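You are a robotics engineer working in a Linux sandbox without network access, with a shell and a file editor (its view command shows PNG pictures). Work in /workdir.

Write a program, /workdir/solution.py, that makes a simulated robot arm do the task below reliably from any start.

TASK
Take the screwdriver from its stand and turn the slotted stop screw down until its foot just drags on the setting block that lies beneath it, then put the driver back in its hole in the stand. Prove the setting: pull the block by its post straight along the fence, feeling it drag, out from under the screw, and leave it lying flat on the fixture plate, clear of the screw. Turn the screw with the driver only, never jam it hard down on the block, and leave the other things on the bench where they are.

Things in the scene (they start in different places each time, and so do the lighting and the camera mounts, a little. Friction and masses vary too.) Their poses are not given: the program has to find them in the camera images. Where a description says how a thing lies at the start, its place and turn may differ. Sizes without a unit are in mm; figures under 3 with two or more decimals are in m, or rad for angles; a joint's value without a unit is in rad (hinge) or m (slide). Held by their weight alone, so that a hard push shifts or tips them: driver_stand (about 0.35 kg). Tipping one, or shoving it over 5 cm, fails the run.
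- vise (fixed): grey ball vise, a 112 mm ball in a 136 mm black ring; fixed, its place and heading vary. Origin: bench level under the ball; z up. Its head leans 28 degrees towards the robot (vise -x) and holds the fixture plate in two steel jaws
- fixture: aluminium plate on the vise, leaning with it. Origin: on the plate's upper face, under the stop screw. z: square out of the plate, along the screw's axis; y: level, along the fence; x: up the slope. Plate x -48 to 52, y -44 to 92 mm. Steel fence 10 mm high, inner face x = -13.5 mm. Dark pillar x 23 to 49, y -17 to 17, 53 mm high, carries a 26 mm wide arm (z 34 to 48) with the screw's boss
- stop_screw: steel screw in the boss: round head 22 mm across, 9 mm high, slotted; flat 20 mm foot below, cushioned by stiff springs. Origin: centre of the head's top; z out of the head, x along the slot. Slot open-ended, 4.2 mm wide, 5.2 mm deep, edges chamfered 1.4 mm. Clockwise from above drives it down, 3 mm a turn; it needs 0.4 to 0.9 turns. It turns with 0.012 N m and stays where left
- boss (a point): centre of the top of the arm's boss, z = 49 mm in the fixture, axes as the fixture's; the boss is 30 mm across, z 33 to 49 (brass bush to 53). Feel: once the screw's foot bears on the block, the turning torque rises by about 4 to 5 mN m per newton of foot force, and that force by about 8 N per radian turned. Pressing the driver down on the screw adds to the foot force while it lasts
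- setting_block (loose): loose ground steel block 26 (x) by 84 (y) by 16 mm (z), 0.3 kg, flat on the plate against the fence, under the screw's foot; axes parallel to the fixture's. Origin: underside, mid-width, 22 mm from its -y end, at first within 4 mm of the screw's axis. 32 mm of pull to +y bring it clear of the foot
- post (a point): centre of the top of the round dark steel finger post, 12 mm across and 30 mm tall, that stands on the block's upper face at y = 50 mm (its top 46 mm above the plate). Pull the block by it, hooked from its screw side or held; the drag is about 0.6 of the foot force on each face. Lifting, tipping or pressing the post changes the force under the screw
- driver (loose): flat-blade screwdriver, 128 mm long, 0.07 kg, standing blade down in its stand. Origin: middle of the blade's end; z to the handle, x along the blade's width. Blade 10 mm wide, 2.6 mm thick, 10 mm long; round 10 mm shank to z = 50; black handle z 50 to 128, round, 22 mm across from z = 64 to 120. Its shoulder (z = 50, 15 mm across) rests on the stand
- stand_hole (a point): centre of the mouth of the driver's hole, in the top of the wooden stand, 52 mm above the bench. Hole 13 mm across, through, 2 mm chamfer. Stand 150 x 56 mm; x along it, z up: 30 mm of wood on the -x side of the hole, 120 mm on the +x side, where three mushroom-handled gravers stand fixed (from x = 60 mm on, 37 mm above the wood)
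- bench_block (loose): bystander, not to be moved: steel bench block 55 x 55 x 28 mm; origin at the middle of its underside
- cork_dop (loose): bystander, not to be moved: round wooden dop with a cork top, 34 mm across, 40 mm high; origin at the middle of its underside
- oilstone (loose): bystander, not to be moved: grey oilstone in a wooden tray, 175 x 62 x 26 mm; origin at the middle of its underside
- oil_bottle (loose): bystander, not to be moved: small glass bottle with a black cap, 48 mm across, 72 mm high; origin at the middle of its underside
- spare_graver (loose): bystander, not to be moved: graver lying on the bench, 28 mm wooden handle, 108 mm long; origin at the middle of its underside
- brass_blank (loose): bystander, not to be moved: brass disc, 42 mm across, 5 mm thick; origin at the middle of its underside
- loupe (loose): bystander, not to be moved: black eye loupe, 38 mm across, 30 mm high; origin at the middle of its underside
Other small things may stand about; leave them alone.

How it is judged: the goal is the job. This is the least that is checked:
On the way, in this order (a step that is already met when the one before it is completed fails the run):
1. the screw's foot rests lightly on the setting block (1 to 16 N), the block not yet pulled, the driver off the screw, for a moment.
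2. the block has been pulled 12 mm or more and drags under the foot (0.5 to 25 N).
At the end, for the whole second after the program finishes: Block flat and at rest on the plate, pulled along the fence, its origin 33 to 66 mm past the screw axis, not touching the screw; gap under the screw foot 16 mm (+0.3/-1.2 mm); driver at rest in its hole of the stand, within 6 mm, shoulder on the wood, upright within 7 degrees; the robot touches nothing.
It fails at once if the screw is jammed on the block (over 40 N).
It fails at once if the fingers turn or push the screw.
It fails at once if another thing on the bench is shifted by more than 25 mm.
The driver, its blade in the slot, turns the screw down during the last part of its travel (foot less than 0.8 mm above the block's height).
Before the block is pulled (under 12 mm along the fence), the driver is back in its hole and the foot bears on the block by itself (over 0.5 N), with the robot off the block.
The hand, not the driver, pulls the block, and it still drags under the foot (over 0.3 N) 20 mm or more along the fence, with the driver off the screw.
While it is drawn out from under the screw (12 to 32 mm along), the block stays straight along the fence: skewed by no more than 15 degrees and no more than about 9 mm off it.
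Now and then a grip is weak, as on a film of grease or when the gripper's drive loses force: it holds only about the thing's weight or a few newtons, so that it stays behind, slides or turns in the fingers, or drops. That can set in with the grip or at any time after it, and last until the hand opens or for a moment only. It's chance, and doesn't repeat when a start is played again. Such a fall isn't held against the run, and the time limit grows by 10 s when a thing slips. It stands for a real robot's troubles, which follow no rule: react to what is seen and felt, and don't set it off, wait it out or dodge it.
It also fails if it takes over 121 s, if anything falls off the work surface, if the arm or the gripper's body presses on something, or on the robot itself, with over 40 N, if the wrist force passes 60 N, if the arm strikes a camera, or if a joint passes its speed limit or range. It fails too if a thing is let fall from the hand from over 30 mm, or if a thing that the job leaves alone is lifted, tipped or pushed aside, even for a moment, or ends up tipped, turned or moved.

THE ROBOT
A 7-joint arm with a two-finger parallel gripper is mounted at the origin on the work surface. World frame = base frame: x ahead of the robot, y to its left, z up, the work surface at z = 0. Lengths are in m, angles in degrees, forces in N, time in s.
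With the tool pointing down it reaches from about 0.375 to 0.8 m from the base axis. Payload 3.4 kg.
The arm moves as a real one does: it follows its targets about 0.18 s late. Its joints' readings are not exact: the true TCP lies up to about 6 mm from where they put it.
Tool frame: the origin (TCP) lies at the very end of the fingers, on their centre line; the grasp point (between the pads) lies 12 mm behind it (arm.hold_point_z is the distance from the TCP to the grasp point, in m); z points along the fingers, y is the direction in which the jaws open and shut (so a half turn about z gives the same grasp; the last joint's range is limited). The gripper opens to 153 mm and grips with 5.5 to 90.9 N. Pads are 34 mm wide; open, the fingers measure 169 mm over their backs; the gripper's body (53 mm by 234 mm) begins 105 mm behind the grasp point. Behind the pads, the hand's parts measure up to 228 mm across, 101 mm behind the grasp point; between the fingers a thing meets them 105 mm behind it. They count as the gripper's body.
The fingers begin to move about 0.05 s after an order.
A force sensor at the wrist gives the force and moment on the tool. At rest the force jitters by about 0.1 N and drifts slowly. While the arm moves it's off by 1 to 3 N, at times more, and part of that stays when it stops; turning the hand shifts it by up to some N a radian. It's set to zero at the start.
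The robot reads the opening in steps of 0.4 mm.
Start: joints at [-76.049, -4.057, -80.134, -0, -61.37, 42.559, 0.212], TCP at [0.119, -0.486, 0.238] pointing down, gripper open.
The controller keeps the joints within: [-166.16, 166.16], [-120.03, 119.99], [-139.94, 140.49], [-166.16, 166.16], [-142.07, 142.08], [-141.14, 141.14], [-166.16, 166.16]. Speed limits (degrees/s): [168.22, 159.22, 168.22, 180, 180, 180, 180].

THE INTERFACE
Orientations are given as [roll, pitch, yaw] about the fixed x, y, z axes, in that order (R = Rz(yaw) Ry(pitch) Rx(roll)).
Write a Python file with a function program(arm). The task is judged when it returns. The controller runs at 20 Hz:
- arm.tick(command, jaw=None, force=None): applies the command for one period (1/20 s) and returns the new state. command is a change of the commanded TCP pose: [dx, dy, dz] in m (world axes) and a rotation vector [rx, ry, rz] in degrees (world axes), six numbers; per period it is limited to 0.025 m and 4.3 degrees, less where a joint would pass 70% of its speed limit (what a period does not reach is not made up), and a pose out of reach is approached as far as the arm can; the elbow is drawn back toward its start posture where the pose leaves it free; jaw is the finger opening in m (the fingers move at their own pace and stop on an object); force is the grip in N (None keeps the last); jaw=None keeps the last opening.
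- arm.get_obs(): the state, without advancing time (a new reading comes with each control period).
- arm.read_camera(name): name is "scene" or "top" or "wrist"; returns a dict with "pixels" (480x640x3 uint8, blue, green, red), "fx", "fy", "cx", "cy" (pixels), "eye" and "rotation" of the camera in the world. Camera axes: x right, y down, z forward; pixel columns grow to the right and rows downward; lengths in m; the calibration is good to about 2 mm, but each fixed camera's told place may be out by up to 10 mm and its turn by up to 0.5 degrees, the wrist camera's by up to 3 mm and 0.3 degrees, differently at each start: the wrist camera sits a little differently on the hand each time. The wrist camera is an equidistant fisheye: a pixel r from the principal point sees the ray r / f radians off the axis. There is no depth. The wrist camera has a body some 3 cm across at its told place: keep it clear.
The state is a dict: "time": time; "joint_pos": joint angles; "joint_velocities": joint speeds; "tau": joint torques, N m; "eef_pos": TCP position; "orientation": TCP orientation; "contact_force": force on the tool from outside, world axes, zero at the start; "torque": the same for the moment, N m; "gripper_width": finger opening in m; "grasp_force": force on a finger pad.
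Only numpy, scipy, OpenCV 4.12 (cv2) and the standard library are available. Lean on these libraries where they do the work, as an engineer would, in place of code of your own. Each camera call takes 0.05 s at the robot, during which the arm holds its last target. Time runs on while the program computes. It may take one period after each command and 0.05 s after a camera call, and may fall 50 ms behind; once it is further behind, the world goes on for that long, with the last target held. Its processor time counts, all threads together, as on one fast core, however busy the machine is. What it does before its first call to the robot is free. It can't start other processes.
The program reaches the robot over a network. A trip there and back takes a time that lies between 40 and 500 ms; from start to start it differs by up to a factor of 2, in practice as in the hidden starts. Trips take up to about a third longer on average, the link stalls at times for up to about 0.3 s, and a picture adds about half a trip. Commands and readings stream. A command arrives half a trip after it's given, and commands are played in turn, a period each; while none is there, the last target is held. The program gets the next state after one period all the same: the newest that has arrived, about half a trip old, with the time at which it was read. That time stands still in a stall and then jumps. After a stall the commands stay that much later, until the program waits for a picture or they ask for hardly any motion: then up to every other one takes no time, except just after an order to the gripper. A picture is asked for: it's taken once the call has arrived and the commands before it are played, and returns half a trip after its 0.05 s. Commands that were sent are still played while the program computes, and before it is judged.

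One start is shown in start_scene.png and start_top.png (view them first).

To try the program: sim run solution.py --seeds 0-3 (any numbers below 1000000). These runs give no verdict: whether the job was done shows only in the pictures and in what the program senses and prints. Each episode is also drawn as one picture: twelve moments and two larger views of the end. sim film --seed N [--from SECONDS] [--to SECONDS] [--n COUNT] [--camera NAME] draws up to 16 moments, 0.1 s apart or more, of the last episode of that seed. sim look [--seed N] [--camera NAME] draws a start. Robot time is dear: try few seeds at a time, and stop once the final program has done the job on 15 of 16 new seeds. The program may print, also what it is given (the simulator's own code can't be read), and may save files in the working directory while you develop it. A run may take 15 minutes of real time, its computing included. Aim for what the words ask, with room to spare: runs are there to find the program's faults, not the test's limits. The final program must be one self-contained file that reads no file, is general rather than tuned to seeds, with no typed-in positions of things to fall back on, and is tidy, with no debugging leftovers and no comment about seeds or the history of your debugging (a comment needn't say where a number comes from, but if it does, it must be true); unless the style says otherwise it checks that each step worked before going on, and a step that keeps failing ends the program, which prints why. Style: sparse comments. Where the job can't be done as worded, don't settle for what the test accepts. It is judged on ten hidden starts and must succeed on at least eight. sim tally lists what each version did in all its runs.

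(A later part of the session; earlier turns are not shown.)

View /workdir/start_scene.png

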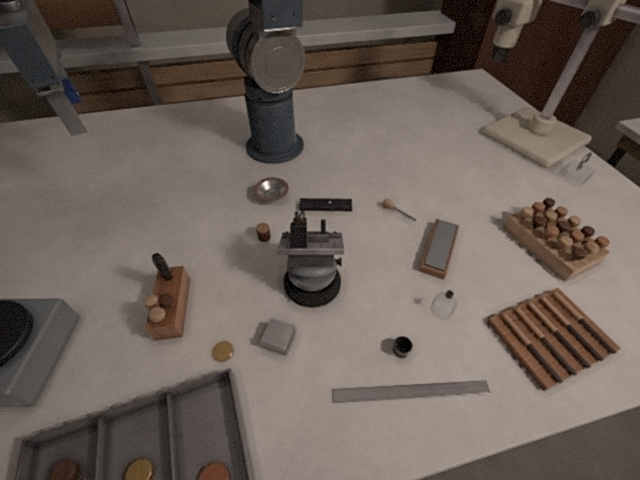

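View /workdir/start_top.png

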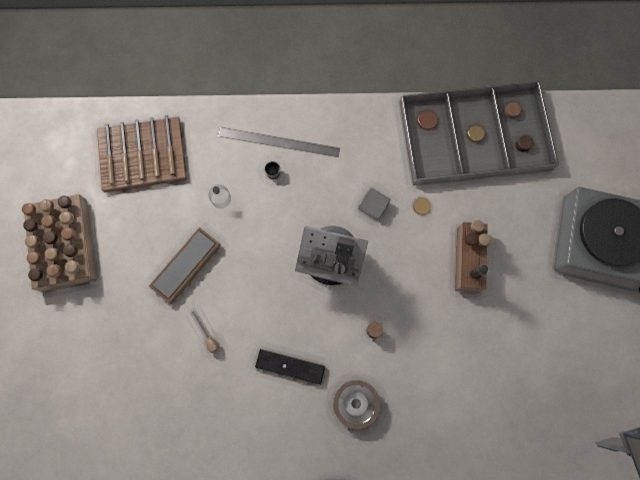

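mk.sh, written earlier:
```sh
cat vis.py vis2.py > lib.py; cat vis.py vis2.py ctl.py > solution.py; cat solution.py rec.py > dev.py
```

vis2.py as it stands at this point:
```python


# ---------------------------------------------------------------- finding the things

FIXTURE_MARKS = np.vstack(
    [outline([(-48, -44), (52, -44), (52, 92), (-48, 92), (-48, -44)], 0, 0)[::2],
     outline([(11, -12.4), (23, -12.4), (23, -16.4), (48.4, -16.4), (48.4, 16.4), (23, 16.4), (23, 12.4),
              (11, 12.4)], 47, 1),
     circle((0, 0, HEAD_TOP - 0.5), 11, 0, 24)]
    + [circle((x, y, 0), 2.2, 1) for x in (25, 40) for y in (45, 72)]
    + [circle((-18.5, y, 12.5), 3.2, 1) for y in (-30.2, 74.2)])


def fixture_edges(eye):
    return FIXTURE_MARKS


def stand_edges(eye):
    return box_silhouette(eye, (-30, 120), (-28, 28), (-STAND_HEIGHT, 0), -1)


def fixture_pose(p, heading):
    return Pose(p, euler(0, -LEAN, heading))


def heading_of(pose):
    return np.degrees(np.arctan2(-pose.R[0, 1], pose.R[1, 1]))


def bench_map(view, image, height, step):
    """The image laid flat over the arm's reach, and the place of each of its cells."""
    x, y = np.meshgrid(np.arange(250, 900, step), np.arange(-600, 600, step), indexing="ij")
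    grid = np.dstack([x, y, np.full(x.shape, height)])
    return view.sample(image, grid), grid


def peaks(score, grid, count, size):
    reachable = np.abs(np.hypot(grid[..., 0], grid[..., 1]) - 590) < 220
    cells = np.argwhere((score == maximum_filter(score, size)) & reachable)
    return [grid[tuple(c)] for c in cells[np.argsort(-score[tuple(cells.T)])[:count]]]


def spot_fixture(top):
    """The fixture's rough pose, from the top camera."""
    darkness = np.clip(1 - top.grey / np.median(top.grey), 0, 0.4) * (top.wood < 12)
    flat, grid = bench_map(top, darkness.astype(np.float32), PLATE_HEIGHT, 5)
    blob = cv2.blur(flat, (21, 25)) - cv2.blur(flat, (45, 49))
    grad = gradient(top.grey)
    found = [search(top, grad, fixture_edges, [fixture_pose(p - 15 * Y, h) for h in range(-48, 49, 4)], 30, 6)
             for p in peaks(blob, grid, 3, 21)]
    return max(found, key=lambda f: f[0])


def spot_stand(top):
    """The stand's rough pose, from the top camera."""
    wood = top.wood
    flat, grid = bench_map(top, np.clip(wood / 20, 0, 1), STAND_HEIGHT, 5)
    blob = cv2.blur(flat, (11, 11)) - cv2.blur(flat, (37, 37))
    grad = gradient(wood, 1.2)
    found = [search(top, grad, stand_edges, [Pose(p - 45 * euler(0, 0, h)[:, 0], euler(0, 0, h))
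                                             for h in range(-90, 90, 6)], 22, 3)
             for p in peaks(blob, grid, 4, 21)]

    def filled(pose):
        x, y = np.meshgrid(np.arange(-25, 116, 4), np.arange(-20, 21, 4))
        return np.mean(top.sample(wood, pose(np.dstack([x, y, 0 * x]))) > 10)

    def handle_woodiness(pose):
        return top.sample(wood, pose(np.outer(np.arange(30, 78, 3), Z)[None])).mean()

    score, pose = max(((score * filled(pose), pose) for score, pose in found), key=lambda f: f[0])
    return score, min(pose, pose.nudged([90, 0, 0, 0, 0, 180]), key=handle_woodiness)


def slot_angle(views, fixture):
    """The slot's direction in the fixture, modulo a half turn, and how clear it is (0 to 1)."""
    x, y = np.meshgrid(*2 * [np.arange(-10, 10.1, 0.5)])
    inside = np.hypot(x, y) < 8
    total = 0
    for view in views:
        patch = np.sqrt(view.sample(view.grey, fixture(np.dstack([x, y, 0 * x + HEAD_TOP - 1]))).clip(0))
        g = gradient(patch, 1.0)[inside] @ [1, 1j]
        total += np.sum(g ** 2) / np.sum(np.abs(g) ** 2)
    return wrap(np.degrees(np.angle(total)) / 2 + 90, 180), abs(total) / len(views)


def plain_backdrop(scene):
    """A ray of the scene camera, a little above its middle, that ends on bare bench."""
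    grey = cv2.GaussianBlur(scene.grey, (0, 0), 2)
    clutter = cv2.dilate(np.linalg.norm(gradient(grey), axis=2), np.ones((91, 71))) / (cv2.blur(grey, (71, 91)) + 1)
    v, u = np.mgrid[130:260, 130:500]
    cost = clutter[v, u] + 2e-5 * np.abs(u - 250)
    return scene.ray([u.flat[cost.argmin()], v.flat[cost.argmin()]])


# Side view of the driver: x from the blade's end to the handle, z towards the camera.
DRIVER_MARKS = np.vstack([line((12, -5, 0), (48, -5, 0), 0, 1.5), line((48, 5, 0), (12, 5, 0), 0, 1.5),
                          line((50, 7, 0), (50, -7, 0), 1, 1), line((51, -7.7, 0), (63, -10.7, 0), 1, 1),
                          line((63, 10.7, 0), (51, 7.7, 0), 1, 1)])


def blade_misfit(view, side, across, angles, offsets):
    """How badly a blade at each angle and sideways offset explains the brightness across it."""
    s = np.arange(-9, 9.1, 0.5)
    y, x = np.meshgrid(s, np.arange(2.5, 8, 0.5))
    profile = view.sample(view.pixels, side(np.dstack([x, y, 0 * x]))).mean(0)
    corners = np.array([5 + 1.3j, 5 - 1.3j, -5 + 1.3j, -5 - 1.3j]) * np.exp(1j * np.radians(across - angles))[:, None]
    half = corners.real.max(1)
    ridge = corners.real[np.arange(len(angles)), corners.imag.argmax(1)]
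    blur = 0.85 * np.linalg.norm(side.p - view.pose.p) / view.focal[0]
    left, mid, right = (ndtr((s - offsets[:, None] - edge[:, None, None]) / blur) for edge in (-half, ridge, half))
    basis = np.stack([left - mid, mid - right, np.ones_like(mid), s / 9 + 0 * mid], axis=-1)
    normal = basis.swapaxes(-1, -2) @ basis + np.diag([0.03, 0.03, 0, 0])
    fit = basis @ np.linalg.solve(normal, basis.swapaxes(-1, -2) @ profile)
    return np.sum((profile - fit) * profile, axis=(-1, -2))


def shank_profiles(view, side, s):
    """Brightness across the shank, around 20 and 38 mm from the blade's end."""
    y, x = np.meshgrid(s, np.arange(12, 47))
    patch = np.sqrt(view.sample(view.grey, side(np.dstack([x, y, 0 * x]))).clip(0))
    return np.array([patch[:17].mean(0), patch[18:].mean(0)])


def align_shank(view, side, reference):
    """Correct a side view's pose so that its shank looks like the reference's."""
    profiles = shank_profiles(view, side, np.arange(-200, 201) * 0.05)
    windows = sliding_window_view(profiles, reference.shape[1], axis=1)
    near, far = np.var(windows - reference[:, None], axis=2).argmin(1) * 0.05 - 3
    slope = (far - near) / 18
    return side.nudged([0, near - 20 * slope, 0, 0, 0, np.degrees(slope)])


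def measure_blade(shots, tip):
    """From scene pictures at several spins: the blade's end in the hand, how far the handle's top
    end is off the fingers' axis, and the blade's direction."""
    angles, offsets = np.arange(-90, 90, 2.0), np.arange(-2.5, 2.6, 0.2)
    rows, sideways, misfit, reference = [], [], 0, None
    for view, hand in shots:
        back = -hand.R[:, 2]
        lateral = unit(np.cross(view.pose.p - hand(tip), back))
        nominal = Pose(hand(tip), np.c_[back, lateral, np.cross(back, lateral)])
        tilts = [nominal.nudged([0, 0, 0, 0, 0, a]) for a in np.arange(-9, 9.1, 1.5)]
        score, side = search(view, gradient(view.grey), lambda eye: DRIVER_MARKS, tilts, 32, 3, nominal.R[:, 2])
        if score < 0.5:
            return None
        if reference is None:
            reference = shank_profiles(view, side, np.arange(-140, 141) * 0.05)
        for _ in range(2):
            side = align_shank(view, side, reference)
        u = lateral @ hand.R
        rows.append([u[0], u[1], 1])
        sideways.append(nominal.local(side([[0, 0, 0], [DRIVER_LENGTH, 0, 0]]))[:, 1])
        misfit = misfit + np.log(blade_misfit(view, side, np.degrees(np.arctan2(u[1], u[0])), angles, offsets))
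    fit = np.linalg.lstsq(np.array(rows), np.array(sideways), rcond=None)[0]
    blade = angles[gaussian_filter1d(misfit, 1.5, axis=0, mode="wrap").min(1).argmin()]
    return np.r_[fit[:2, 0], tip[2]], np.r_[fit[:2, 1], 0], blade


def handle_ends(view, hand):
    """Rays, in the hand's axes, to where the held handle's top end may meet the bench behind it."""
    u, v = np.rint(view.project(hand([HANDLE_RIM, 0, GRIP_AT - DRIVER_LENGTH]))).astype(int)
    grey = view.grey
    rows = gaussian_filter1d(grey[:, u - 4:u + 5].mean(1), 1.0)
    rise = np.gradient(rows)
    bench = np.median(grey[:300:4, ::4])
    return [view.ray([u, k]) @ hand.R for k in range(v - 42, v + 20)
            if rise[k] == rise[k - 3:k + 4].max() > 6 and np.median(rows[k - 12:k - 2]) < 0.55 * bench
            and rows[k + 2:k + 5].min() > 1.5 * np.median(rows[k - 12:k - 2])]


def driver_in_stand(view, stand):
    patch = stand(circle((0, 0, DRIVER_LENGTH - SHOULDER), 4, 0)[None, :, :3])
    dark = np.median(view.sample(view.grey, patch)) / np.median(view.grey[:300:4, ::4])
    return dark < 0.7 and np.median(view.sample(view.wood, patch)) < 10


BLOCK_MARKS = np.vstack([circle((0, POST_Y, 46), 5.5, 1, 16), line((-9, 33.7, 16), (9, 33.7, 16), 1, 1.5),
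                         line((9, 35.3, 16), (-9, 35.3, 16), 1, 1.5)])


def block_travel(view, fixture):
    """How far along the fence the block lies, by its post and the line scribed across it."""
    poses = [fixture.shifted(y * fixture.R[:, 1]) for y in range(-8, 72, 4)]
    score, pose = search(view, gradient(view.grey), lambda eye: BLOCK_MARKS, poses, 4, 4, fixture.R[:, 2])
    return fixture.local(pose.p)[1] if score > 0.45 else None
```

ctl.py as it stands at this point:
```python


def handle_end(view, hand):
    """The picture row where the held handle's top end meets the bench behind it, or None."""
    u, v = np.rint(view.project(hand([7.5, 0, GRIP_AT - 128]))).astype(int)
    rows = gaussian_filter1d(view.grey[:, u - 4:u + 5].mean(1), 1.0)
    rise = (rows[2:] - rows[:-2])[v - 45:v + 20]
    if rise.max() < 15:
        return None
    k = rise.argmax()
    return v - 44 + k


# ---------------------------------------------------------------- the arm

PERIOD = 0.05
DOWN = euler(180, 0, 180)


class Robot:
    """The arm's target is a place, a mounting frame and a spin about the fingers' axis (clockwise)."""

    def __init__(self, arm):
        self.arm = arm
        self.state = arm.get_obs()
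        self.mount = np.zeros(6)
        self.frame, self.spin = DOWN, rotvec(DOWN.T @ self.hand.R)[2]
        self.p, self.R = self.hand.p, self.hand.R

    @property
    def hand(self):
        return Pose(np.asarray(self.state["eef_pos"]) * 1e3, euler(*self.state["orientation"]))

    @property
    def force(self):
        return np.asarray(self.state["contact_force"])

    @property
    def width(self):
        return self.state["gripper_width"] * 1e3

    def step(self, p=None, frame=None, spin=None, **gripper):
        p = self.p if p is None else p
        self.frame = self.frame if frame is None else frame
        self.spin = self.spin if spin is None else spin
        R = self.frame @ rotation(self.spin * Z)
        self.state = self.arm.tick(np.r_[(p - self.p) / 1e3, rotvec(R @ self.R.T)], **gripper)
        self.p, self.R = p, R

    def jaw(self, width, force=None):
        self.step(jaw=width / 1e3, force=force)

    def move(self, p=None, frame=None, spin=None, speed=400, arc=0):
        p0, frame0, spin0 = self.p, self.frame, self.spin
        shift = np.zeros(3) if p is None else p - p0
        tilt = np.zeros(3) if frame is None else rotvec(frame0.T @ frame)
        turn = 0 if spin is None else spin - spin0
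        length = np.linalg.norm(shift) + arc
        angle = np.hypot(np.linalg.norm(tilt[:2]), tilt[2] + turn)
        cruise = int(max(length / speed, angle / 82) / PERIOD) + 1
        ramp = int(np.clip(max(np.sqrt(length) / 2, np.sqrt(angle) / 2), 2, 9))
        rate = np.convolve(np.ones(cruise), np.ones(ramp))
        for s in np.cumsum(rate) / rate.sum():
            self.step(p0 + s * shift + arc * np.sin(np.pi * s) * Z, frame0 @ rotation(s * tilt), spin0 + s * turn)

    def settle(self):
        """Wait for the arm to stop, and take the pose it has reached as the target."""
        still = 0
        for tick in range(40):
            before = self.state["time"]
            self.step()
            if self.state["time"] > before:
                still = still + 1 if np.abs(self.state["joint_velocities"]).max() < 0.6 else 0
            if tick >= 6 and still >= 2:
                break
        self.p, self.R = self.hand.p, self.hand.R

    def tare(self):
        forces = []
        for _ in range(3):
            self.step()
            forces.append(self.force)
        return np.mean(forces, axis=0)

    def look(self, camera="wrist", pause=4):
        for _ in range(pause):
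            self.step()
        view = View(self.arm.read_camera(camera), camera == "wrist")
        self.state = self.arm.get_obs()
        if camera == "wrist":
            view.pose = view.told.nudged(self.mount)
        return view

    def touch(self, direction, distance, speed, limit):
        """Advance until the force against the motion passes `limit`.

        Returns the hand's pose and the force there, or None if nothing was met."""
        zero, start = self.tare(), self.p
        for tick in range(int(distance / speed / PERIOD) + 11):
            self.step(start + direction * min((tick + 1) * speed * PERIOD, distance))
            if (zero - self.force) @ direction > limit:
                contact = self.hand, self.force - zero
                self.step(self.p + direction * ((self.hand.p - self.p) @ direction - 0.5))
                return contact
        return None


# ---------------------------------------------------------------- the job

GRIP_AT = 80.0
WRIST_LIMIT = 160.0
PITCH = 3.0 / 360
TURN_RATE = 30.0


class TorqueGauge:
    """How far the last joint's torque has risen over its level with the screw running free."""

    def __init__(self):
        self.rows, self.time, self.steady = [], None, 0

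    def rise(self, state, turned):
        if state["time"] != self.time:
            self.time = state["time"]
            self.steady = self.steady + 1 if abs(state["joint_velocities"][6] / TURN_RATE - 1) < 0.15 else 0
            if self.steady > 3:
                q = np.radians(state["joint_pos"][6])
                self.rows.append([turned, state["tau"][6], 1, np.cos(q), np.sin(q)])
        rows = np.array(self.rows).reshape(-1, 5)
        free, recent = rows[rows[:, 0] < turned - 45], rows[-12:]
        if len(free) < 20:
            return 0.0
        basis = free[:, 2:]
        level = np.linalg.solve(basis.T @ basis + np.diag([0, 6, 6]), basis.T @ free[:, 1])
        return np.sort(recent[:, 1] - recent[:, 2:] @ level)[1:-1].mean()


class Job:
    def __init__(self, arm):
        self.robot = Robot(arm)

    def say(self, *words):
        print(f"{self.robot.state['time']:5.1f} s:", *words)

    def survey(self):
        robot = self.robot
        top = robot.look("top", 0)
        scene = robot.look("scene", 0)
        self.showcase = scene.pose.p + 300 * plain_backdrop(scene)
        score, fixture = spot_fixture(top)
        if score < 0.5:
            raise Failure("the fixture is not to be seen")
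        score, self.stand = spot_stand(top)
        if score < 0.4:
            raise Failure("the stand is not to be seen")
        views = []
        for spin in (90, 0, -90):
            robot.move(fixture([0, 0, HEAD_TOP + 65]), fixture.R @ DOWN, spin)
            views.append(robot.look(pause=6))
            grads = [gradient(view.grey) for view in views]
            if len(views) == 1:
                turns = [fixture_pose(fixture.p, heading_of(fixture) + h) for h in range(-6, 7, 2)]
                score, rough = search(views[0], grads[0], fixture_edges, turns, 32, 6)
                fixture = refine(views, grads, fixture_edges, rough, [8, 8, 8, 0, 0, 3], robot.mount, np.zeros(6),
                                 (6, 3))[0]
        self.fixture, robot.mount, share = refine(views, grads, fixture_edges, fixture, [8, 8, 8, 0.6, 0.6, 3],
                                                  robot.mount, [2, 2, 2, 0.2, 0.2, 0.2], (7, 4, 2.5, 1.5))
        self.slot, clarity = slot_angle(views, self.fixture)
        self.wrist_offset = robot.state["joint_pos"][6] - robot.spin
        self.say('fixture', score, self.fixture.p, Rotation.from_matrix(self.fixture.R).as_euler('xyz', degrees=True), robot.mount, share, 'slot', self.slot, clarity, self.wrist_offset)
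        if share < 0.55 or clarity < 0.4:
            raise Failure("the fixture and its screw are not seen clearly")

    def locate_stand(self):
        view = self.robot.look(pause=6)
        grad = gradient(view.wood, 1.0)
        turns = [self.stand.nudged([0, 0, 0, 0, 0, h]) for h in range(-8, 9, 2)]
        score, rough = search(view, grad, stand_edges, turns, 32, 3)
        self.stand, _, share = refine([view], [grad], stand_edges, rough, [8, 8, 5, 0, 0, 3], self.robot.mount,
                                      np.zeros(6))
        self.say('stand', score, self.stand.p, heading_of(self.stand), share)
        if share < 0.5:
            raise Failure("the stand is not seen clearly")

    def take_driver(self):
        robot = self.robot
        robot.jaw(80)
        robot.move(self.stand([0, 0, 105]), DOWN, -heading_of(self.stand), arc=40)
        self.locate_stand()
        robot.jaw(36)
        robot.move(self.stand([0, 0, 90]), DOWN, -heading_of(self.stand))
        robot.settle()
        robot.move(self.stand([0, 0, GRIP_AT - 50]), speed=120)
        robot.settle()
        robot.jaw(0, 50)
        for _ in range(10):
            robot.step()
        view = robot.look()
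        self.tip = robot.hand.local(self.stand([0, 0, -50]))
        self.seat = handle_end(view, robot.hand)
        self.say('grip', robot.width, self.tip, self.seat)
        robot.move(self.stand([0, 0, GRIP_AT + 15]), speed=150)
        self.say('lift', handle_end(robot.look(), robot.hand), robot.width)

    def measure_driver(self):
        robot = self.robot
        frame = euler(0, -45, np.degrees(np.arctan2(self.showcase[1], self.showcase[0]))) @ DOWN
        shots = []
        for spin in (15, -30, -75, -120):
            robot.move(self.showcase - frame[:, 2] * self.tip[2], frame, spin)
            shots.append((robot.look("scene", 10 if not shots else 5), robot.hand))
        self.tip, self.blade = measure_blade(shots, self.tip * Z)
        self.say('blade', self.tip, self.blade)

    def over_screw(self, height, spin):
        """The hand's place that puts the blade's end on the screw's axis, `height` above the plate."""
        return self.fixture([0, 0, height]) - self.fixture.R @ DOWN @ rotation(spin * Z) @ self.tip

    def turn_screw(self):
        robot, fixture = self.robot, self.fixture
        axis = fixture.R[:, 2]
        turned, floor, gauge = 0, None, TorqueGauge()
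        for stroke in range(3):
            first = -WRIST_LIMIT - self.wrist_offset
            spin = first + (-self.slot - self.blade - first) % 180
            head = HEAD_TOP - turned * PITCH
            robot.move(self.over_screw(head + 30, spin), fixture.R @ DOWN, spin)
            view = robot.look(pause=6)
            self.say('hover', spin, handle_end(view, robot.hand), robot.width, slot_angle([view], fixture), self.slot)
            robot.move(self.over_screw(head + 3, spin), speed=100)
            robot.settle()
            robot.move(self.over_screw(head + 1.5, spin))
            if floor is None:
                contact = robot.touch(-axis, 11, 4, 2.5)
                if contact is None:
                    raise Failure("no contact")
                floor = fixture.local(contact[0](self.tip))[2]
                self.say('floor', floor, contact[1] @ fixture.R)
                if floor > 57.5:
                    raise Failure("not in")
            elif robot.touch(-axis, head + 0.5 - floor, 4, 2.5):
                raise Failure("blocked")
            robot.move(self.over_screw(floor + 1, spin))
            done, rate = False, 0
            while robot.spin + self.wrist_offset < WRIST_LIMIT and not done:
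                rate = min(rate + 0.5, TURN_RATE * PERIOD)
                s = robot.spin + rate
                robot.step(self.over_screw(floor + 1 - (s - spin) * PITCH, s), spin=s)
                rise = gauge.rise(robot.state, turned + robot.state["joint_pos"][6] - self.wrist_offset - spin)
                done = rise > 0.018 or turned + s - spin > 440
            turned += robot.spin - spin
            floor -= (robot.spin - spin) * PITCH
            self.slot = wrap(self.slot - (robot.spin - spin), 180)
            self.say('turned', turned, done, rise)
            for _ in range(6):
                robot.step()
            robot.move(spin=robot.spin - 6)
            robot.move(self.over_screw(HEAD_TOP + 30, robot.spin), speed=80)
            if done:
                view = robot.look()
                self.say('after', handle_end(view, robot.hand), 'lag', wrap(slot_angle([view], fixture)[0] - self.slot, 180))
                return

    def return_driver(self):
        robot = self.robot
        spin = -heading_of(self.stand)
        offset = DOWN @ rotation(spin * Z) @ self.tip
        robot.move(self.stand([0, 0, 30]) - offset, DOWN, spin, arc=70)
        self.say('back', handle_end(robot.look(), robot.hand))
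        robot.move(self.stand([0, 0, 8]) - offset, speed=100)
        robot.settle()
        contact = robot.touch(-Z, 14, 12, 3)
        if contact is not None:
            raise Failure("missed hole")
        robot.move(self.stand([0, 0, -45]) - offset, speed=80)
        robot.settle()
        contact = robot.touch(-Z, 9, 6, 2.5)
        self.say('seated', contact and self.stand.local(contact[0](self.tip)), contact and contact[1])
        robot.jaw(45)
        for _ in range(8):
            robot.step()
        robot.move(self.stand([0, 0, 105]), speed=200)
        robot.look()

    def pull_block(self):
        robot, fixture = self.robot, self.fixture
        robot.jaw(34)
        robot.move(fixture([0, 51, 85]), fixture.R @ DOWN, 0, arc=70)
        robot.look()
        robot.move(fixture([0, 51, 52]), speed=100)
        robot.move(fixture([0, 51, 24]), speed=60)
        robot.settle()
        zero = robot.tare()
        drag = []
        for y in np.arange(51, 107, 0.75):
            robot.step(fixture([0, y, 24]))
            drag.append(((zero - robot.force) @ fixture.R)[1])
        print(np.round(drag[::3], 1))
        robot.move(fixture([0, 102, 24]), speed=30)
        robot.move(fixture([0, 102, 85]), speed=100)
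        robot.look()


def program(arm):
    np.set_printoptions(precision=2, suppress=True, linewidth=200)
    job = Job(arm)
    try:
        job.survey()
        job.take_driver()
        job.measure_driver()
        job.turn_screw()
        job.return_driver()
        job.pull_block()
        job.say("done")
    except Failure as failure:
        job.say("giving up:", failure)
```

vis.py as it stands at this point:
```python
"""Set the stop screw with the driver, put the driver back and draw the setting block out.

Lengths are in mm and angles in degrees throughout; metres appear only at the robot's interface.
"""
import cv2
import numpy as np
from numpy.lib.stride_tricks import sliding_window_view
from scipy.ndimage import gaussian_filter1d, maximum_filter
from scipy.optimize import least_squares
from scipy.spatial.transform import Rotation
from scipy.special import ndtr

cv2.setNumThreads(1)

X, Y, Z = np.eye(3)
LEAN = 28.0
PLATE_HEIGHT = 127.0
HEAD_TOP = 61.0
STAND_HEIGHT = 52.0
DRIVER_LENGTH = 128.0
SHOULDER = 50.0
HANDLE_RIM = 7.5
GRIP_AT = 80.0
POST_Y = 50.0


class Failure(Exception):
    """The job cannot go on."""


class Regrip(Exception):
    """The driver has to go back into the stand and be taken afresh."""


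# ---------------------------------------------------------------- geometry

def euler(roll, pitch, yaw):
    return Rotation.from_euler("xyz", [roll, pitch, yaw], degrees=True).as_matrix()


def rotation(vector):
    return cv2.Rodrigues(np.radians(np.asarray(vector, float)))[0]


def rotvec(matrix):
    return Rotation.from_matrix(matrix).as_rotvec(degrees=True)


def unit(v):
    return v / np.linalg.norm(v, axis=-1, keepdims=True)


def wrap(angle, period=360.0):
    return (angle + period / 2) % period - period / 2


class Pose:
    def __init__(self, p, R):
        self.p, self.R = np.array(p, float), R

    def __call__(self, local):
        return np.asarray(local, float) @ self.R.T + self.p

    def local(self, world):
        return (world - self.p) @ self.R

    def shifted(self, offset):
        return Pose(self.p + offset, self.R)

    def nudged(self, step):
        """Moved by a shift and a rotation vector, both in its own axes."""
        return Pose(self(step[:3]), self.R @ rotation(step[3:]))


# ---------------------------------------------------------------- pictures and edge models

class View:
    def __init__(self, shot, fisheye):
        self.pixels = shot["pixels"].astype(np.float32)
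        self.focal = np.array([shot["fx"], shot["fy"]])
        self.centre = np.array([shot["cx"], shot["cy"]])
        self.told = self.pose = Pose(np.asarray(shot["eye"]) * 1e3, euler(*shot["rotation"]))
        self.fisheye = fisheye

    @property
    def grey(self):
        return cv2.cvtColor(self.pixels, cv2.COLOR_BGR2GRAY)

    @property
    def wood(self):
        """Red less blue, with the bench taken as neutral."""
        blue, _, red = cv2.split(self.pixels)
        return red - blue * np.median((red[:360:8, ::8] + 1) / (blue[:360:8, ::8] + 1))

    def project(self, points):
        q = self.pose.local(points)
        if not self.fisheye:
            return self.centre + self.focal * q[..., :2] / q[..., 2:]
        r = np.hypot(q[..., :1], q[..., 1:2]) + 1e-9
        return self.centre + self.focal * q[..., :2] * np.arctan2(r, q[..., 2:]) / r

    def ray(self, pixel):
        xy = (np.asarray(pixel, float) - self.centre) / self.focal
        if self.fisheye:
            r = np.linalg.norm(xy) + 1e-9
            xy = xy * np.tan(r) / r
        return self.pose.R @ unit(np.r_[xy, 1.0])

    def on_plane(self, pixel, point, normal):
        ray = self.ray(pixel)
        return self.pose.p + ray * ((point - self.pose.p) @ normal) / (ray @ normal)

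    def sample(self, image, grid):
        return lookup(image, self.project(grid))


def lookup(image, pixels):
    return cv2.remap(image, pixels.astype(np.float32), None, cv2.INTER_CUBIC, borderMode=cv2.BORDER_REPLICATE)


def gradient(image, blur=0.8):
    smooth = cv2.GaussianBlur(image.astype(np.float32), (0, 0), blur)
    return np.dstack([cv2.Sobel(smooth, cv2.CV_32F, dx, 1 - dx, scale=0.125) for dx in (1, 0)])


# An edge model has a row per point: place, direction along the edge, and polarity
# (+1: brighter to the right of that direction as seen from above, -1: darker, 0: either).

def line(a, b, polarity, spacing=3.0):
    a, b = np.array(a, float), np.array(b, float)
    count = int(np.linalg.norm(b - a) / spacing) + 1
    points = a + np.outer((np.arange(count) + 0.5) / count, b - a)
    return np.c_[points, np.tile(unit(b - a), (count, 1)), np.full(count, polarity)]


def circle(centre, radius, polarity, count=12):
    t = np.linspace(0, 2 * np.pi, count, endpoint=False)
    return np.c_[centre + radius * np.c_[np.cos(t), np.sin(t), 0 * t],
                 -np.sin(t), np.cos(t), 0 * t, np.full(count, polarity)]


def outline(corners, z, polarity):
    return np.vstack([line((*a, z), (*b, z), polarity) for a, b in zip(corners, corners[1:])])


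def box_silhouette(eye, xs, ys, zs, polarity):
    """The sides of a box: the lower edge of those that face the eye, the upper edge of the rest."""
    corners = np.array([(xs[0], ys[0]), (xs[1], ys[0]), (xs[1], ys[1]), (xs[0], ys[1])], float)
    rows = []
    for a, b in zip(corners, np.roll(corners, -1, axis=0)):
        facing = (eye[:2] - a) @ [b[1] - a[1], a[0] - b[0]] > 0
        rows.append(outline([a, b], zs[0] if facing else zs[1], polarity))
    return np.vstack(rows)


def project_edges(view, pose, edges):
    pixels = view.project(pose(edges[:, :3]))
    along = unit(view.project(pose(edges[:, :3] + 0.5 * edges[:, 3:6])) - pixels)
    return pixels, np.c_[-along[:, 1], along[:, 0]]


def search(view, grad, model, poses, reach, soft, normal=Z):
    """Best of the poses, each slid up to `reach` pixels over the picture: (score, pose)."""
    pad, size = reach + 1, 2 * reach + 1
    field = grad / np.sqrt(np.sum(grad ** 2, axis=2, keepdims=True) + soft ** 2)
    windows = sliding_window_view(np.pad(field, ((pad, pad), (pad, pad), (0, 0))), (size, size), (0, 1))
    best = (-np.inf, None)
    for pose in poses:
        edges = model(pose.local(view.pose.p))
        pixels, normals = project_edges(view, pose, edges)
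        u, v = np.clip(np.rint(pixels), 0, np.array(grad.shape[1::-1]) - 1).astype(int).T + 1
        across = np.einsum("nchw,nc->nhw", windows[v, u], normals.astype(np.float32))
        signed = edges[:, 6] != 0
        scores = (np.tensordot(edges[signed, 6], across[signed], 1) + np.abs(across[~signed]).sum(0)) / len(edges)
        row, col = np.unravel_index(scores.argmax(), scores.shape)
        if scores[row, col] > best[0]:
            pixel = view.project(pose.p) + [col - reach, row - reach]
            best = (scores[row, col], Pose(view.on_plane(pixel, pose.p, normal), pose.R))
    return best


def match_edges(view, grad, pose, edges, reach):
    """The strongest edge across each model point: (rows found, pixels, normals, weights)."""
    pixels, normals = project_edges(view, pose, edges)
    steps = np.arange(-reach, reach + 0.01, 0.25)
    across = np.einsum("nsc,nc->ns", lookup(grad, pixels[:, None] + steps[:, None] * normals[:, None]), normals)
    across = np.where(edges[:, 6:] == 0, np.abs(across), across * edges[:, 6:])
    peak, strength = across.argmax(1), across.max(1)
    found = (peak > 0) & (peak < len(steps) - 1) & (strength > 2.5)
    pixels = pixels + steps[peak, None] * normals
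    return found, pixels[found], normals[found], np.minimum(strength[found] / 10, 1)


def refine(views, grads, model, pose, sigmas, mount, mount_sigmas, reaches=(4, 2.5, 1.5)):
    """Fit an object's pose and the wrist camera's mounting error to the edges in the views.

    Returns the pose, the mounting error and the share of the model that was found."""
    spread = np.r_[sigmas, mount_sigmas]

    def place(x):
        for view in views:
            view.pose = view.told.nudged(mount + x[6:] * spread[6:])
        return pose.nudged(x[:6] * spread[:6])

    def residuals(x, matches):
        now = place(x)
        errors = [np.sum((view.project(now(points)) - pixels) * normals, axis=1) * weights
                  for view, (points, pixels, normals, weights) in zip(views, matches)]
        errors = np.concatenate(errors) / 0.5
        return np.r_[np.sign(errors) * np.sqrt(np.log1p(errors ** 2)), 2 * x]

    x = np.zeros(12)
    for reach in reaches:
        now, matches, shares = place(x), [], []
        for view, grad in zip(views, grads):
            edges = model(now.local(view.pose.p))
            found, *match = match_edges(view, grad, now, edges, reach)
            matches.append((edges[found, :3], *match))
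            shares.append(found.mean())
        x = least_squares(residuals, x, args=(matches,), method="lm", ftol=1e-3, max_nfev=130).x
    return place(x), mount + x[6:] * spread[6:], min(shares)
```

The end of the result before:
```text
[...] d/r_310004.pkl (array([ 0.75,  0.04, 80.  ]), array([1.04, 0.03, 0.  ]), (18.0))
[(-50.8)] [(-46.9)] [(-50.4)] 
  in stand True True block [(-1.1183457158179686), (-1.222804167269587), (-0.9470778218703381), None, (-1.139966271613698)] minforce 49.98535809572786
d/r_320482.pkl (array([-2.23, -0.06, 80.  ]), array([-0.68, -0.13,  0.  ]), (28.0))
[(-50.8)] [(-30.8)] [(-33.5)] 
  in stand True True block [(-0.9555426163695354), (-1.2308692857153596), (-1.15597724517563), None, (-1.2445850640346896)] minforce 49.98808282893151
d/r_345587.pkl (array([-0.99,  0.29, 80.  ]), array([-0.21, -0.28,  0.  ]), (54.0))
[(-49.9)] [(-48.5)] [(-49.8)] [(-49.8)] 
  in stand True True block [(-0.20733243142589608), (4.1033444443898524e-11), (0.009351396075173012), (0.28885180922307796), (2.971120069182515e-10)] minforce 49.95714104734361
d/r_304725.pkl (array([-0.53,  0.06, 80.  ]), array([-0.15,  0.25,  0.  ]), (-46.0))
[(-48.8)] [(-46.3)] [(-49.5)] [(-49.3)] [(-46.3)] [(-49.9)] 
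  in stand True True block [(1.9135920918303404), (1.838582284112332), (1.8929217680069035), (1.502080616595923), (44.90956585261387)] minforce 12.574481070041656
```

```bash
cd /workdir; python3 - <<'E'
s=open('vis2.py').read()
a=s.index("def handle_ends");b=s.index("def driver_in_stand")
s=s[:a]+'''def handle_ends(view, camera, offset=0.0):
    """Where along the fingers the held handle's top end may be, by its outline against the bench.

    `camera` is the wrist camera's pose in the hand; `offset` is that end's sideways place there."""
    to_world = Pose(view.pose.p - view.pose.R @ camera.R.T @ camera.p, view.pose.R @ camera.R.T)
    u, v = np.rint(view.project(to_world([HANDLE_RIM, 0, GRIP_AT - DRIVER_LENGTH]))).astype(int)
    grey = view.grey
    rows = gaussian_filter1d(grey[:, u - 4:u + 5].mean(1), 1.0)
    rise, ends = np.gradient(rows), []
    for k in range(v - 42, v + 20):
        handle = np.median(rows[k - 12:k - 2])
        dark = handle < min(0.55 * np.median(grey[:300:8, ::8]), rows[k + 2:k + 5].min() / 1.5)
        if dark and rise[k] == rise[k - 3:k + 4].max() > 6:
            ends.append(to_world.local(view.on_plane([u, k], to_world([HANDLE_RIM + offset, 0, 0]), to_world.R[:, 0]))[2])
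    return ends


'''+s[b:]
open('vis2.py','w').write(s)

s=open('ctl.py').read()
s=s[s.index("\n\n# ---------------------------------------------------------------- the arm"):s.index("# ---------------------------------------------------------------- the job")]
s=s.replace("        self.mount = np.zeros(6)\n","        self.mount = np.zeros(6)\n        self.watch_grip = False\n")
s=s.replace('''        self.p, self.R = p, R

''','''        self.p, self.R = p, R
        if self.watch_grip and not self.gripping:
            raise Regrip("the grip has gone weak")

    def wait(self, ticks):
        for _ in range(ticks):
            self.step()

''')
s=s.replace('''    def step(self, p=None''','''    @property
    def gripping(self):
        return self.state["grasp_force"] > GRIP_FORCE / 2 and 19 < self.width < 25

    def step(self, p=None''')
s=s.replace('''        for _ in range(pause):
            self.step()
''','''        self.wait(pause)
''').replace("PERIOD = 0.05\n","PERIOD = 0.05\nGRIP_FORCE = 50.0\n")
s=s.replace('''        Returns the hand's pose and the force there, or None if nothing was met."""''','''        Returns the hand's pose there, or None if nothing was met."""''').replace("contact = self.hand, self.force - zero","contact = self.hand")
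s+='''# ---------------------------------------------------------------- the job

WRIST_LIMIT = 160.0
PITCH = 3.0 / 360
TURN_RATE = 30.0
BLADE_PLAY = 17.0
TORQUE_RISE = 0.018
SLOT_FLOOR_MAX = 57.4
HOVER = HEAD_TOP + 45


class TorqueGauge:
    """How far the last joint's torque has risen over its level with the screw running free."""

    def __init__(self):
        self.rows, self.time, self.steady = [], None, 0

    def add(self, state, turned):
        if state["time"] != self.time:
            self.time = state["time"]
            self.steady = self.steady + 1 if abs(state["joint_velocities"][6] / TURN_RATE - 1) < 0.1 else 0
            if self.steady > 2:
                q = np.radians(state["joint_pos"][6])
                self.rows.append([turned, state["tau"][6], 1, np.cos(q), np.sin(q)])

    @property
    def rise(self):
        if len(self.rows) < 40:
            return 0.0
        rows = np.array(self.rows)
        free, recent = rows[rows[:, 0] < max(rows[-1, 0] - 70, rows[24, 0])], rows[-14:]
        basis = free[:, 2:]
        level = np.linalg.solve(basis.T @ basis + np.diag([0, 8, 8]), basis.T @ free[:, 1])
        return np.sort(recent[:, 1] - recent[:, 2:] @ level)[1:-1].mean()


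class Job:
    def __init__(self, arm):
        self.robot = Robot(arm)
        self.turned = 0.0
        self.screw_set = False

    def say(self, text):
        print(f"{self.robot.state['time']:5.1f} s: {text}")

    def find(self, what, attempt):
        for _ in range(3):
            found = attempt()
            if found is not None:
                return found
        raise Failure(f"cannot make out {what}")

    # ---- looking round

    def survey(self):
        def from_above():
            top = self.robot.look("top", 0)
            (fixture_score, fixture), (stand_score, stand) = spot_fixture(top), spot_stand(top)
            return (fixture, stand) if fixture_score > 0.5 and stand_score > 0.4 else None

        self.fixture, self.stand = self.find("the fixture and the stand", from_above)
        scene = self.robot.look("scene", 0)
        self.showcase = scene.pose.p + 300 * plain_backdrop(scene)
        self.fixture, self.slot = self.find("the screw", self.study_fixture)

    def study_fixture(self):
        """Views from three sides fix both the fixture and the wrist camera's seat on the hand."""
        robot, fixture, views, grads = self.robot, self.fixture, [], []
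        for spin in (90, 0, -90):
            robot.move(fixture([0, 0, HEAD_TOP + 65]), fixture.R @ DOWN, spin)
            views.append(robot.look(pause=6))
            grads.append(gradient(views[-1].grey))
            if len(views) == 1:
                turns = [fixture_pose(fixture.p, heading_of(fixture) + h) for h in range(-6, 7, 2)]
                rough = search(views[0], grads[0], fixture_edges, turns, 32, 6)[1]
                fixture = refine(views, grads, fixture_edges, rough, [8, 8, 8, 0, 0, 3], robot.mount, np.zeros(6),
                                 (6, 3))[0]
        fixture, mount, share = refine(views, grads, fixture_edges, fixture, [8, 8, 8, 0.6, 0.6, 3],
                                       robot.mount, [2, 2, 2, 0.2, 0.2, 0.2], (7, 4, 2.5, 1.5))
        slot, clarity = slot_angle(views, fixture)
        if share < 0.55 or clarity < 0.4:
            return None
        robot.mount = mount
        self.wrist_offset = robot.state["joint_pos"][6] - robot.spin
        return fixture, slot

    def study_stand(self):
        view = self.robot.look(pause=6)
        grad = gradient(view.wood, 1.0)
        turns = [self.stand.nudged([0, 0, 0, 0, 0, h]) for h in range(-8, 9, 2)]
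        rough = search(view, grad, stand_edges, turns, 32, 3)[1]
        stand, _, share = refine([view], [grad], stand_edges, rough, [8, 8, 5, 0, 0, 3], self.robot.mount, np.zeros(6))
        return (stand, driver_in_stand(view, stand)) if share > 0.5 else None

    def inspect_stand(self):
        """Go over the stand with the hand empty; True if the driver is in it."""
        robot, target = self.robot, self.stand([0, 0, 105])
        robot.jaw(70)
        if np.linalg.norm((robot.p - target)[:2]) < 30:
            robot.move(target, speed=200)
        else:
            robot.move(target, DOWN, -heading_of(self.stand), arc=40)
        self.stand, present = self.find("the stand", self.study_stand)
        return present

    # ---- the driver

    def take_driver(self):
        robot = self.robot
        robot.jaw(36)
        robot.move(self.stand([0, 0, 90]), DOWN, -heading_of(self.stand))
        robot.settle()
        robot.move(self.stand([0, 0, GRIP_AT - SHOULDER]), speed=120)
        robot.settle()
        robot.jaw(0, GRIP_FORCE)
        view = robot.look(pause=10)
        hand = robot.hand
        self.camera = Pose(hand.local(view.pose.p), hand.R.T @ view.pose.R)
        self.tip = hand.local(self.stand([0, 0, -SHOULDER]))
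        self.grip_length = self.tip[2]
        nominal = self.grip_length - DRIVER_LENGTH
        self.seat = min(handle_ends(view, self.camera), key=lambda z: abs(z - nominal), default=nominal)
        robot.watch_grip = True
        robot.move(self.stand([0, 0, GRIP_AT + 15]), speed=150)
        self.check_grip()

    def slide(self, view, offset=0.0):
        """How far the driver has slid out of the fingers since it was taken."""
        return min((end - self.seat for end in handle_ends(view, self.camera, offset)), key=abs, default=0.0)

    def check_grip(self, pause=4):
        view = self.robot.look(pause=pause)
        if abs(self.slide(view)) > 2.5:
            raise Regrip(f"the driver has slid {self.slide(view):.0f} mm in the fingers")
        return view

    def show_driver(self):
        """Turn the driver before the scene camera, which sees the blade that the wrist camera cannot."""
        robot = self.robot
        frame = euler(0, -45, np.degrees(np.arctan2(self.showcase[1], self.showcase[0]))) @ DOWN
        shots = []
        for spin in (15, -30, -75, -120):
            robot.move(self.showcase - frame[:, 2] * self.tip[2], frame, spin)
            shots.append((robot.look("scene", 5 if shots else 10), robot.hand))
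        return measure_blade(shots, self.tip * Z)

    def measure_driver(self):
        found = self.show_driver()
        if found is None:
            raise Regrip("the blade is not where it should be")
        self.tip, _, self.blade = found
        self.say(f"blade at {self.blade:.0f} degrees, {np.hypot(*self.tip[:2]):.1f} mm off the fingers' axis")

    def over_hole(self, height):
        """The hand's place that puts the blade's end `height` above the mouth of the hole."""
        return self.stand([0, 0, height]) - DOWN @ rotation(-heading_of(self.stand) * Z) @ self.tip

    def put_back(self):
        robot = self.robot
        robot.watch_grip = False
        blade_end = robot.hand(self.tip)
        at_stand = np.linalg.norm((blade_end - self.stand.p)[:2]) < 8
        if at_stand:
            robot.settle()
        elif np.linalg.norm(blade_end - self.fixture([0, 0, HEAD_TOP])) < 30:
            robot.move(robot.p + 45 * self.fixture.R[:, 2], speed=60)
        if robot.width > 12:
            self.tip[2] = self.grip_length + self.slide(robot.look(pause=0))
            if not at_stand:
                self.carry_to_stand()
        if robot.width > 12:
            self.lower_into_hole()
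        robot.jaw(45)
        for _ in range(20):
            if robot.width < 30:
                robot.step()
        if not self.inspect_stand():
            raise Failure("the driver is not in its stand")

    def carry_to_stand(self):
        robot, offset = self.robot, 0.0
        for _ in range(3):
            robot.move(self.over_hole(30), DOWN, -heading_of(self.stand), arc=70)
            length = self.grip_length + self.slide(robot.look(), offset)
            shifted = abs(length - self.grip_length) > 2.5
            self.tip[2] = length
            if robot.width < 12 or not shifted or offset:
                return
            found = self.show_driver()
            if found is not None:
                self.tip, offset = found[0], found[1][0]

    def lower_into_hole(self):
        robot = self.robot
        margin = 4 + min(abs(self.tip[2] - self.grip_length), 4)
        if self.stand.local(robot.hand(self.tip))[2] > -margin:
            across = robot.R[:, 0]
            for shift in (0, 4, -4, 8, -8):
                robot.move(self.over_hole(margin) + shift * across, speed=100)
                robot.settle()
                if robot.touch(-Z, 2 * margin + 2, 7, 3) is None:
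                    break
                robot.move(self.over_hole(margin) + shift * across)
            else:
                raise Failure("the driver does not go into its hole")
        if self.stand.local(robot.hand(self.tip))[2] > margin - SHOULDER:
            robot.move(np.r_[robot.p[:2], self.over_hole(margin - SHOULDER)[2]], speed=80)
            robot.settle()
            robot.touch(-Z, 2 * margin, 6, 2.5)

    # ---- the screw

    def over_screw(self, height, spin):
        """The hand's place that puts the blade's end on the screw's axis, `height` above the plate."""
        return self.fixture([0, 0, height]) - self.fixture.R @ DOWN @ rotation(spin * Z) @ self.tip

    def aligned_spin(self, room, skew=0.0):
        """The most wound-back spin that lines the blade up with the slot and leaves `room` to go back."""
        first = room - WRIST_LIMIT - self.wrist_offset
        return first + (skew - self.slot - self.blade - first) % 180

    def hover(self, spin):
        """Hold the driver over the screw and read the slot; returns how far it is behind the reckoning."""
        self.robot.move(self.over_screw(HOVER, spin), self.fixture.R @ DOWN, spin)
        seen, clarity = slot_angle([self.check_grip(6)], self.fixture)
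        behind = wrap(seen - self.slot, 180) if clarity > 0.5 else 0.0
        self.slot += behind
        self.turned -= behind
        return behind

    def insert(self, room, floor):
        """Put the blade into the slot, feeling for its floor unless that is known; returns the floor's height."""
        robot, down = self.robot, -self.fixture.R[:, 2]
        start = HEAD_TOP + 1.5 if floor is None else floor + 7
        for skew in (0, 25, -25, 55, -55, 90):
            spin = self.aligned_spin(room, skew)
            robot.move(self.over_screw(start + 1.5, spin), spin=spin, speed=100)
            robot.settle()
            robot.move(self.over_screw(start, spin))
            contact = robot.touch(down, 13 if floor is None else 6, 3.5, 4)
            if contact is None and floor is None:
                raise Regrip("the blade meets nothing")
            height = floor if contact is None else self.fixture.local(contact(self.tip))[2]
            if height < (SLOT_FLOOR_MAX - max(self.turned, 0) * PITCH if floor is None else floor + 1.5):
                self.blade -= skew
                robot.move(self.over_screw(height + 1, spin))
                return height
            self.say(f"the blade has stopped at {height:.1f} mm, short of the slot's floor")
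            robot.move(self.over_screw(start + 1.5, spin))
            self.check_grip()
        raise Regrip("the blade does not go into the slot")

    def stroke(self, floor, gauge):
        """Turn clockwise until the torque has risen or the wrist is at its end; returns the new floor."""
        robot = self.robot
        first, turned, rate = robot.spin, self.turned, 0.0
        slot = self.slot + turned

        def feel():
            driven = robot.state["joint_pos"][6] - self.wrist_offset - first - self.slack
            if driven > 3:
                gauge.add(robot.state, turned + driven)
            self.screw_set |= gauge.rise > TORQUE_RISE

        while robot.spin + self.wrist_offset < WRIST_LIMIT and not self.screw_set:
            if self.turned > 440:
                raise Regrip("the screw has gone round without the torque rising")
            rate = min(rate + 0.5, TURN_RATE * PERIOD)
            spin = robot.spin + rate
            self.turned = turned + max(spin - first - self.slack, 0)
            self.slot = slot - self.turned
            robot.step(self.over_screw(floor + 1 - (self.turned - turned) * PITCH, spin), spin=spin)
            feel()
        for _ in range(8):
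            robot.step()
            feel()
        self.say(f"screw turned {self.turned:.0f} degrees, torque up by {gauge.rise * 1e3:.0f} mN m")
        return floor - (self.turned - turned) * PITCH

    def turn_screw(self):
        robot, gauge, floor = self.robot, TorqueGauge(), None
        # A screw turned before may already bear: back it off, so that the gauge learns the free torque.
        back = float(np.clip(self.turned - 30, 0, 140))
        self.hover(self.aligned_spin(back))
        for _ in range(4):
            floor = self.insert(back, floor)
            self.slack = BLADE_PLAY
            if back > BLADE_PLAY:
                undone = back - BLADE_PLAY
                floor += undone * PITCH
                robot.move(self.over_screw(floor + 1, robot.spin - back), spin=robot.spin - back)
                self.turned, self.slot, self.slack = self.turned - undone, self.slot + undone, 2 * BLADE_PLAY
            back = 0.0
            floor = self.stroke(floor, gauge)
            robot.move(spin=robot.spin - 8)
            robot.move(self.over_screw(HEAD_TOP + 12, robot.spin), speed=80)
            if self.screw_set:
                robot.move(self.over_screw(HOVER, robot.spin))
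                return
            behind = self.hover(self.aligned_spin(0))
            self.say(f"DBG behind {behind:.1f} floor {floor:.1f}")
            if abs(behind) > 25:
                raise Regrip("the screw has not followed the hand")
        raise Regrip("the foot does not come to bear")

    def set_screw(self):
        self.screw_set = False
        for _ in range(4):
            try:
                self.take_driver()
                self.measure_driver()
                self.turn_screw()
            except Regrip as trouble:
                self.say(f"{trouble}; putting the driver back")
            self.put_back()
            if self.screw_set:
                return
        raise Failure("the screw could not be set in four tries")

    # ---- the block

    def draw(self, to, speed):
        """Move the open fingers along the fence to y = `to`; returns the drag felt on the way."""
        robot, along = self.robot, self.fixture.R[:, 1]
        start, drag = robot.p, []
        distance = to - self.fixture.local(start)[1]
        for tick in range(int(distance / speed / PERIOD) + 9):
            robot.step(start + along * min((tick + 1) * speed * PERIOD, distance))
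            drag.append((self.zero - robot.force) @ along)
        return median_filter(drag, 3)

    def pull_block(self):
        """Hook the post and try the drag over a few mm; if it is right, draw the block out."""
        robot, fixture = self.robot, self.fixture
        robot.jaw(34)
        robot.move(fixture([0, POST_Y, 85]), fixture.R @ DOWN, 0, arc=70)
        start = self.find("the block", lambda: block_travel(robot.look(), fixture))
        robot.move(fixture([0, POST_Y + start + 5, 24]), speed=80)
        robot.settle()
        self.zero = robot.tare()
        hooked = POST_Y + 11
        drag = self.draw(hooked + start + 4, 12).max()
        self.say(f"the block drags with {drag:.1f} N")
        good = 2.5 < drag < 16
        if good:
            trace = self.draw(hooked + 47, 18)
            self.say(f"DBG {np.round(trace[::3], 1)}")
        robot.move(robot.p - 4 * fixture.R[:, 1])
        robot.move(robot.p + 61 * fixture.R[:, 2], speed=100)
        if good:
            travel = self.find("the block", lambda: block_travel(robot.look(), fixture))
            if not 36 < travel < 63:
                raise Failure(f"the block lies {travel:.0f} mm along the fence")
            self.say(f"the block lies {travel:.0f} mm along the fence, clear of the screw")
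        return good

    def run(self):
        self.survey()
        for _ in range(2):
            if not self.inspect_stand():
                raise Failure("the driver is not in its stand")
            self.set_screw()
            if self.pull_block():
                return
        raise Failure("the drag on the block is still wrong")


def program(arm):
    job = Job(arm)
    try:
        job.run()
    except Failure as failure:
        job.say(f"giving up: {failure}")
'''
open('ctl.py','w').write(s)
E
sed -i 's/import gaussian_filter1d, maximum_filter/import gaussian_filter1d, maximum_filter, median_filter/' vis.py; sh mk.sh; sim run dev.py --seeds 4-9 | grep -v -e printed -e drawn
```

```text
seed 4: ran (57.11 s, 1.14 s of it while the program computed)
  peaks (forces smoothed over 0.04 s; joint_speed as a share of its limit): {'wrist_N': 16.22, 'joint_speed': 0.62}
     20.8 s: blade at 18 degrees, 0.5 mm off the fingers' axis
     35.4 s: screw turned 208 degrees, torque up by 23 mN m
     51.4 s: the block drags with 6.3 N
     54.3 s: DBG [6.2 6.3 6.6 6.2 6.2 6.4 6.6 6.5 6.3 5.9 5.8 5.6 5.3 4.2 0.4 0.7 0.6 0.8
     0.4]
     55.7 s: the block lies 46 mm along the fence, clear of the screw
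    d/r_310004.pkl
seed 5: ran (71.17 s, 1.12 s of it while the program computed)
  peaks (forces smoothed over 0.04 s; joint_speed as a share of its limit): {'wrist_N': 14.38, 'joint_speed': 0.54}
     19.9 s: blade at 50 degrees, 0.1 mm off the fingers' axis
     35.0 s: screw turned 239 degrees, torque up by 4 mN m
     38.6 s: DBG behind 18.0 floor 53.3
     41.3 s: the blade has stopped at 57.1 mm, short of the slot's floor
     49.9 s: screw turned 320 degrees, torque up by 23 mN m
     65.6 s: the block drags with 5.7 N
     68.5 s: DBG [5.8 5.8 5.8 5.7 5.7 5.7 5.8 5.9 5.6 5.6 5.6 5.1 4.8 2.5 0.4 0.7 0.7 0.7
     0.7 0.7]
     69.8 s: the block lies 46 mm along the fence, clear of the screw
    d/r_320482.pkl
seed 6: ran (80.78 s, 1.14 s of it while the program computed)
  peaks (forces smoothed over 0.04 s; joint_speed as a share of its limit): {'wrist_N': 14.42, 'joint_speed': 0.47}
     20.7 s: blade at 54 degrees, 0.5 mm off the fingers' axis
     33.4 s: screw turned 147 degrees, torque up by -4 mN m
     37.1 s: DBG behind -1.1 floor 53.4
     47.8 s: screw turned 326 degrees, torque up by -3 mN m
     51.6 s: DBG behind 1.2 floor 51.9
     58.7 s: screw turned 395 degrees, torque up by 22 mN m
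     75.2 s: the block drags with 6.0 N
     77.9 s: DBG [6.3 6.1 6.4 6.  6.  5.8 5.9 5.9 5.8 5.8 5.3 5.3 4.9 1.1 1.  0.9 1.  0.7
     0.7]
     79.3 s: the block lies 45 mm along the fence, clear of the screw
    d/r_345587.pkl
seed 7: ran (66.98 s, 1.14 s of it while the program computed)
  peaks (forces smoothed over 0.04 s; joint_speed as a share of its limit): {'wrist_N': 13.82, 'joint_speed': 0.47}
     20.9 s: blade at -42 degrees, 1.3 mm off the fingers' axis
     35.6 s: screw turned 210 degrees, torque up by 13 mN m
     39.3 s: DBG behind 2.4 floor 51.7
     45.1 s: screw turned 235 degrees, torque up by 29 mN m
     61.5 s: the block drags with 8.0 N
     64.2 s: DBG [7.7 7.9 8.2 7.6 7.8 7.9 7.8 7.8 7.4 7.4 7.  6.2 4.7 0.9 0.9 0.6 0.7 0.7]
     65.5 s: the block lies 47 mm along the fence, clear of the screw
    d/r_304725.pkl
seed 8: ran (69.86 s, 1.15 s of it while the program computed)
  peaks (forces smoothed over 0.04 s; joint_speed as a share of its limit): {'wrist_N': 16.43, 'joint_speed': 0.45}
     21.0 s: blade at 4 degrees, 0.5 mm off the fingers' axis
     36.8 s: screw turned 254 degrees, torque up by -5 mN m
     40.5 s: DBG behind 1.3 floor 53.1
     48.4 s: screw turned 347 degrees, torque up by 23 mN m
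     64.2 s: the block drags with 5.3 N
     67.1 s: DBG [5.2 5.2 5.4 5.4 5.7 5.4 5.7 5.7 5.4 5.5 5.2 5.1 4.8 2.9 1.  0.6 0.4 0.6
     0.4]
     68.5 s: the block lies 46 mm along the fence, clear of the screw
    d/r_339940.pkl
seed 9: ran (69.05 s, 1.08 s of it while the program computed)
  peaks (forces smoothed over 0.04 s; joint_speed as a share of its limit): {'wrist_N': 15.54, 'joint_speed': 0.46}
     20.9 s: blade at 56 degrees, 1.0 mm off the fingers' axis
     37.6 s: screw turned 295 degrees, torque up by 0 mN m
     41.3 s: DBG behind 1.2 floor 53.6
     47.3 s: screw turned 332 degrees, torque up by 18 mN m
     63.5 s: the block drags with 5.1 N
     66.2 s: DBG [5.1 5.2 5.2 4.8 4.6 4.5 4.7 4.8 4.5 4.3 4.  3.7 0.8 0.9 0.8 0.9 0.7 0.4]
     67.6 s: the block lies 46 mm along the fence, clear of the screw
    d/r_322499.pkl
6 run
```

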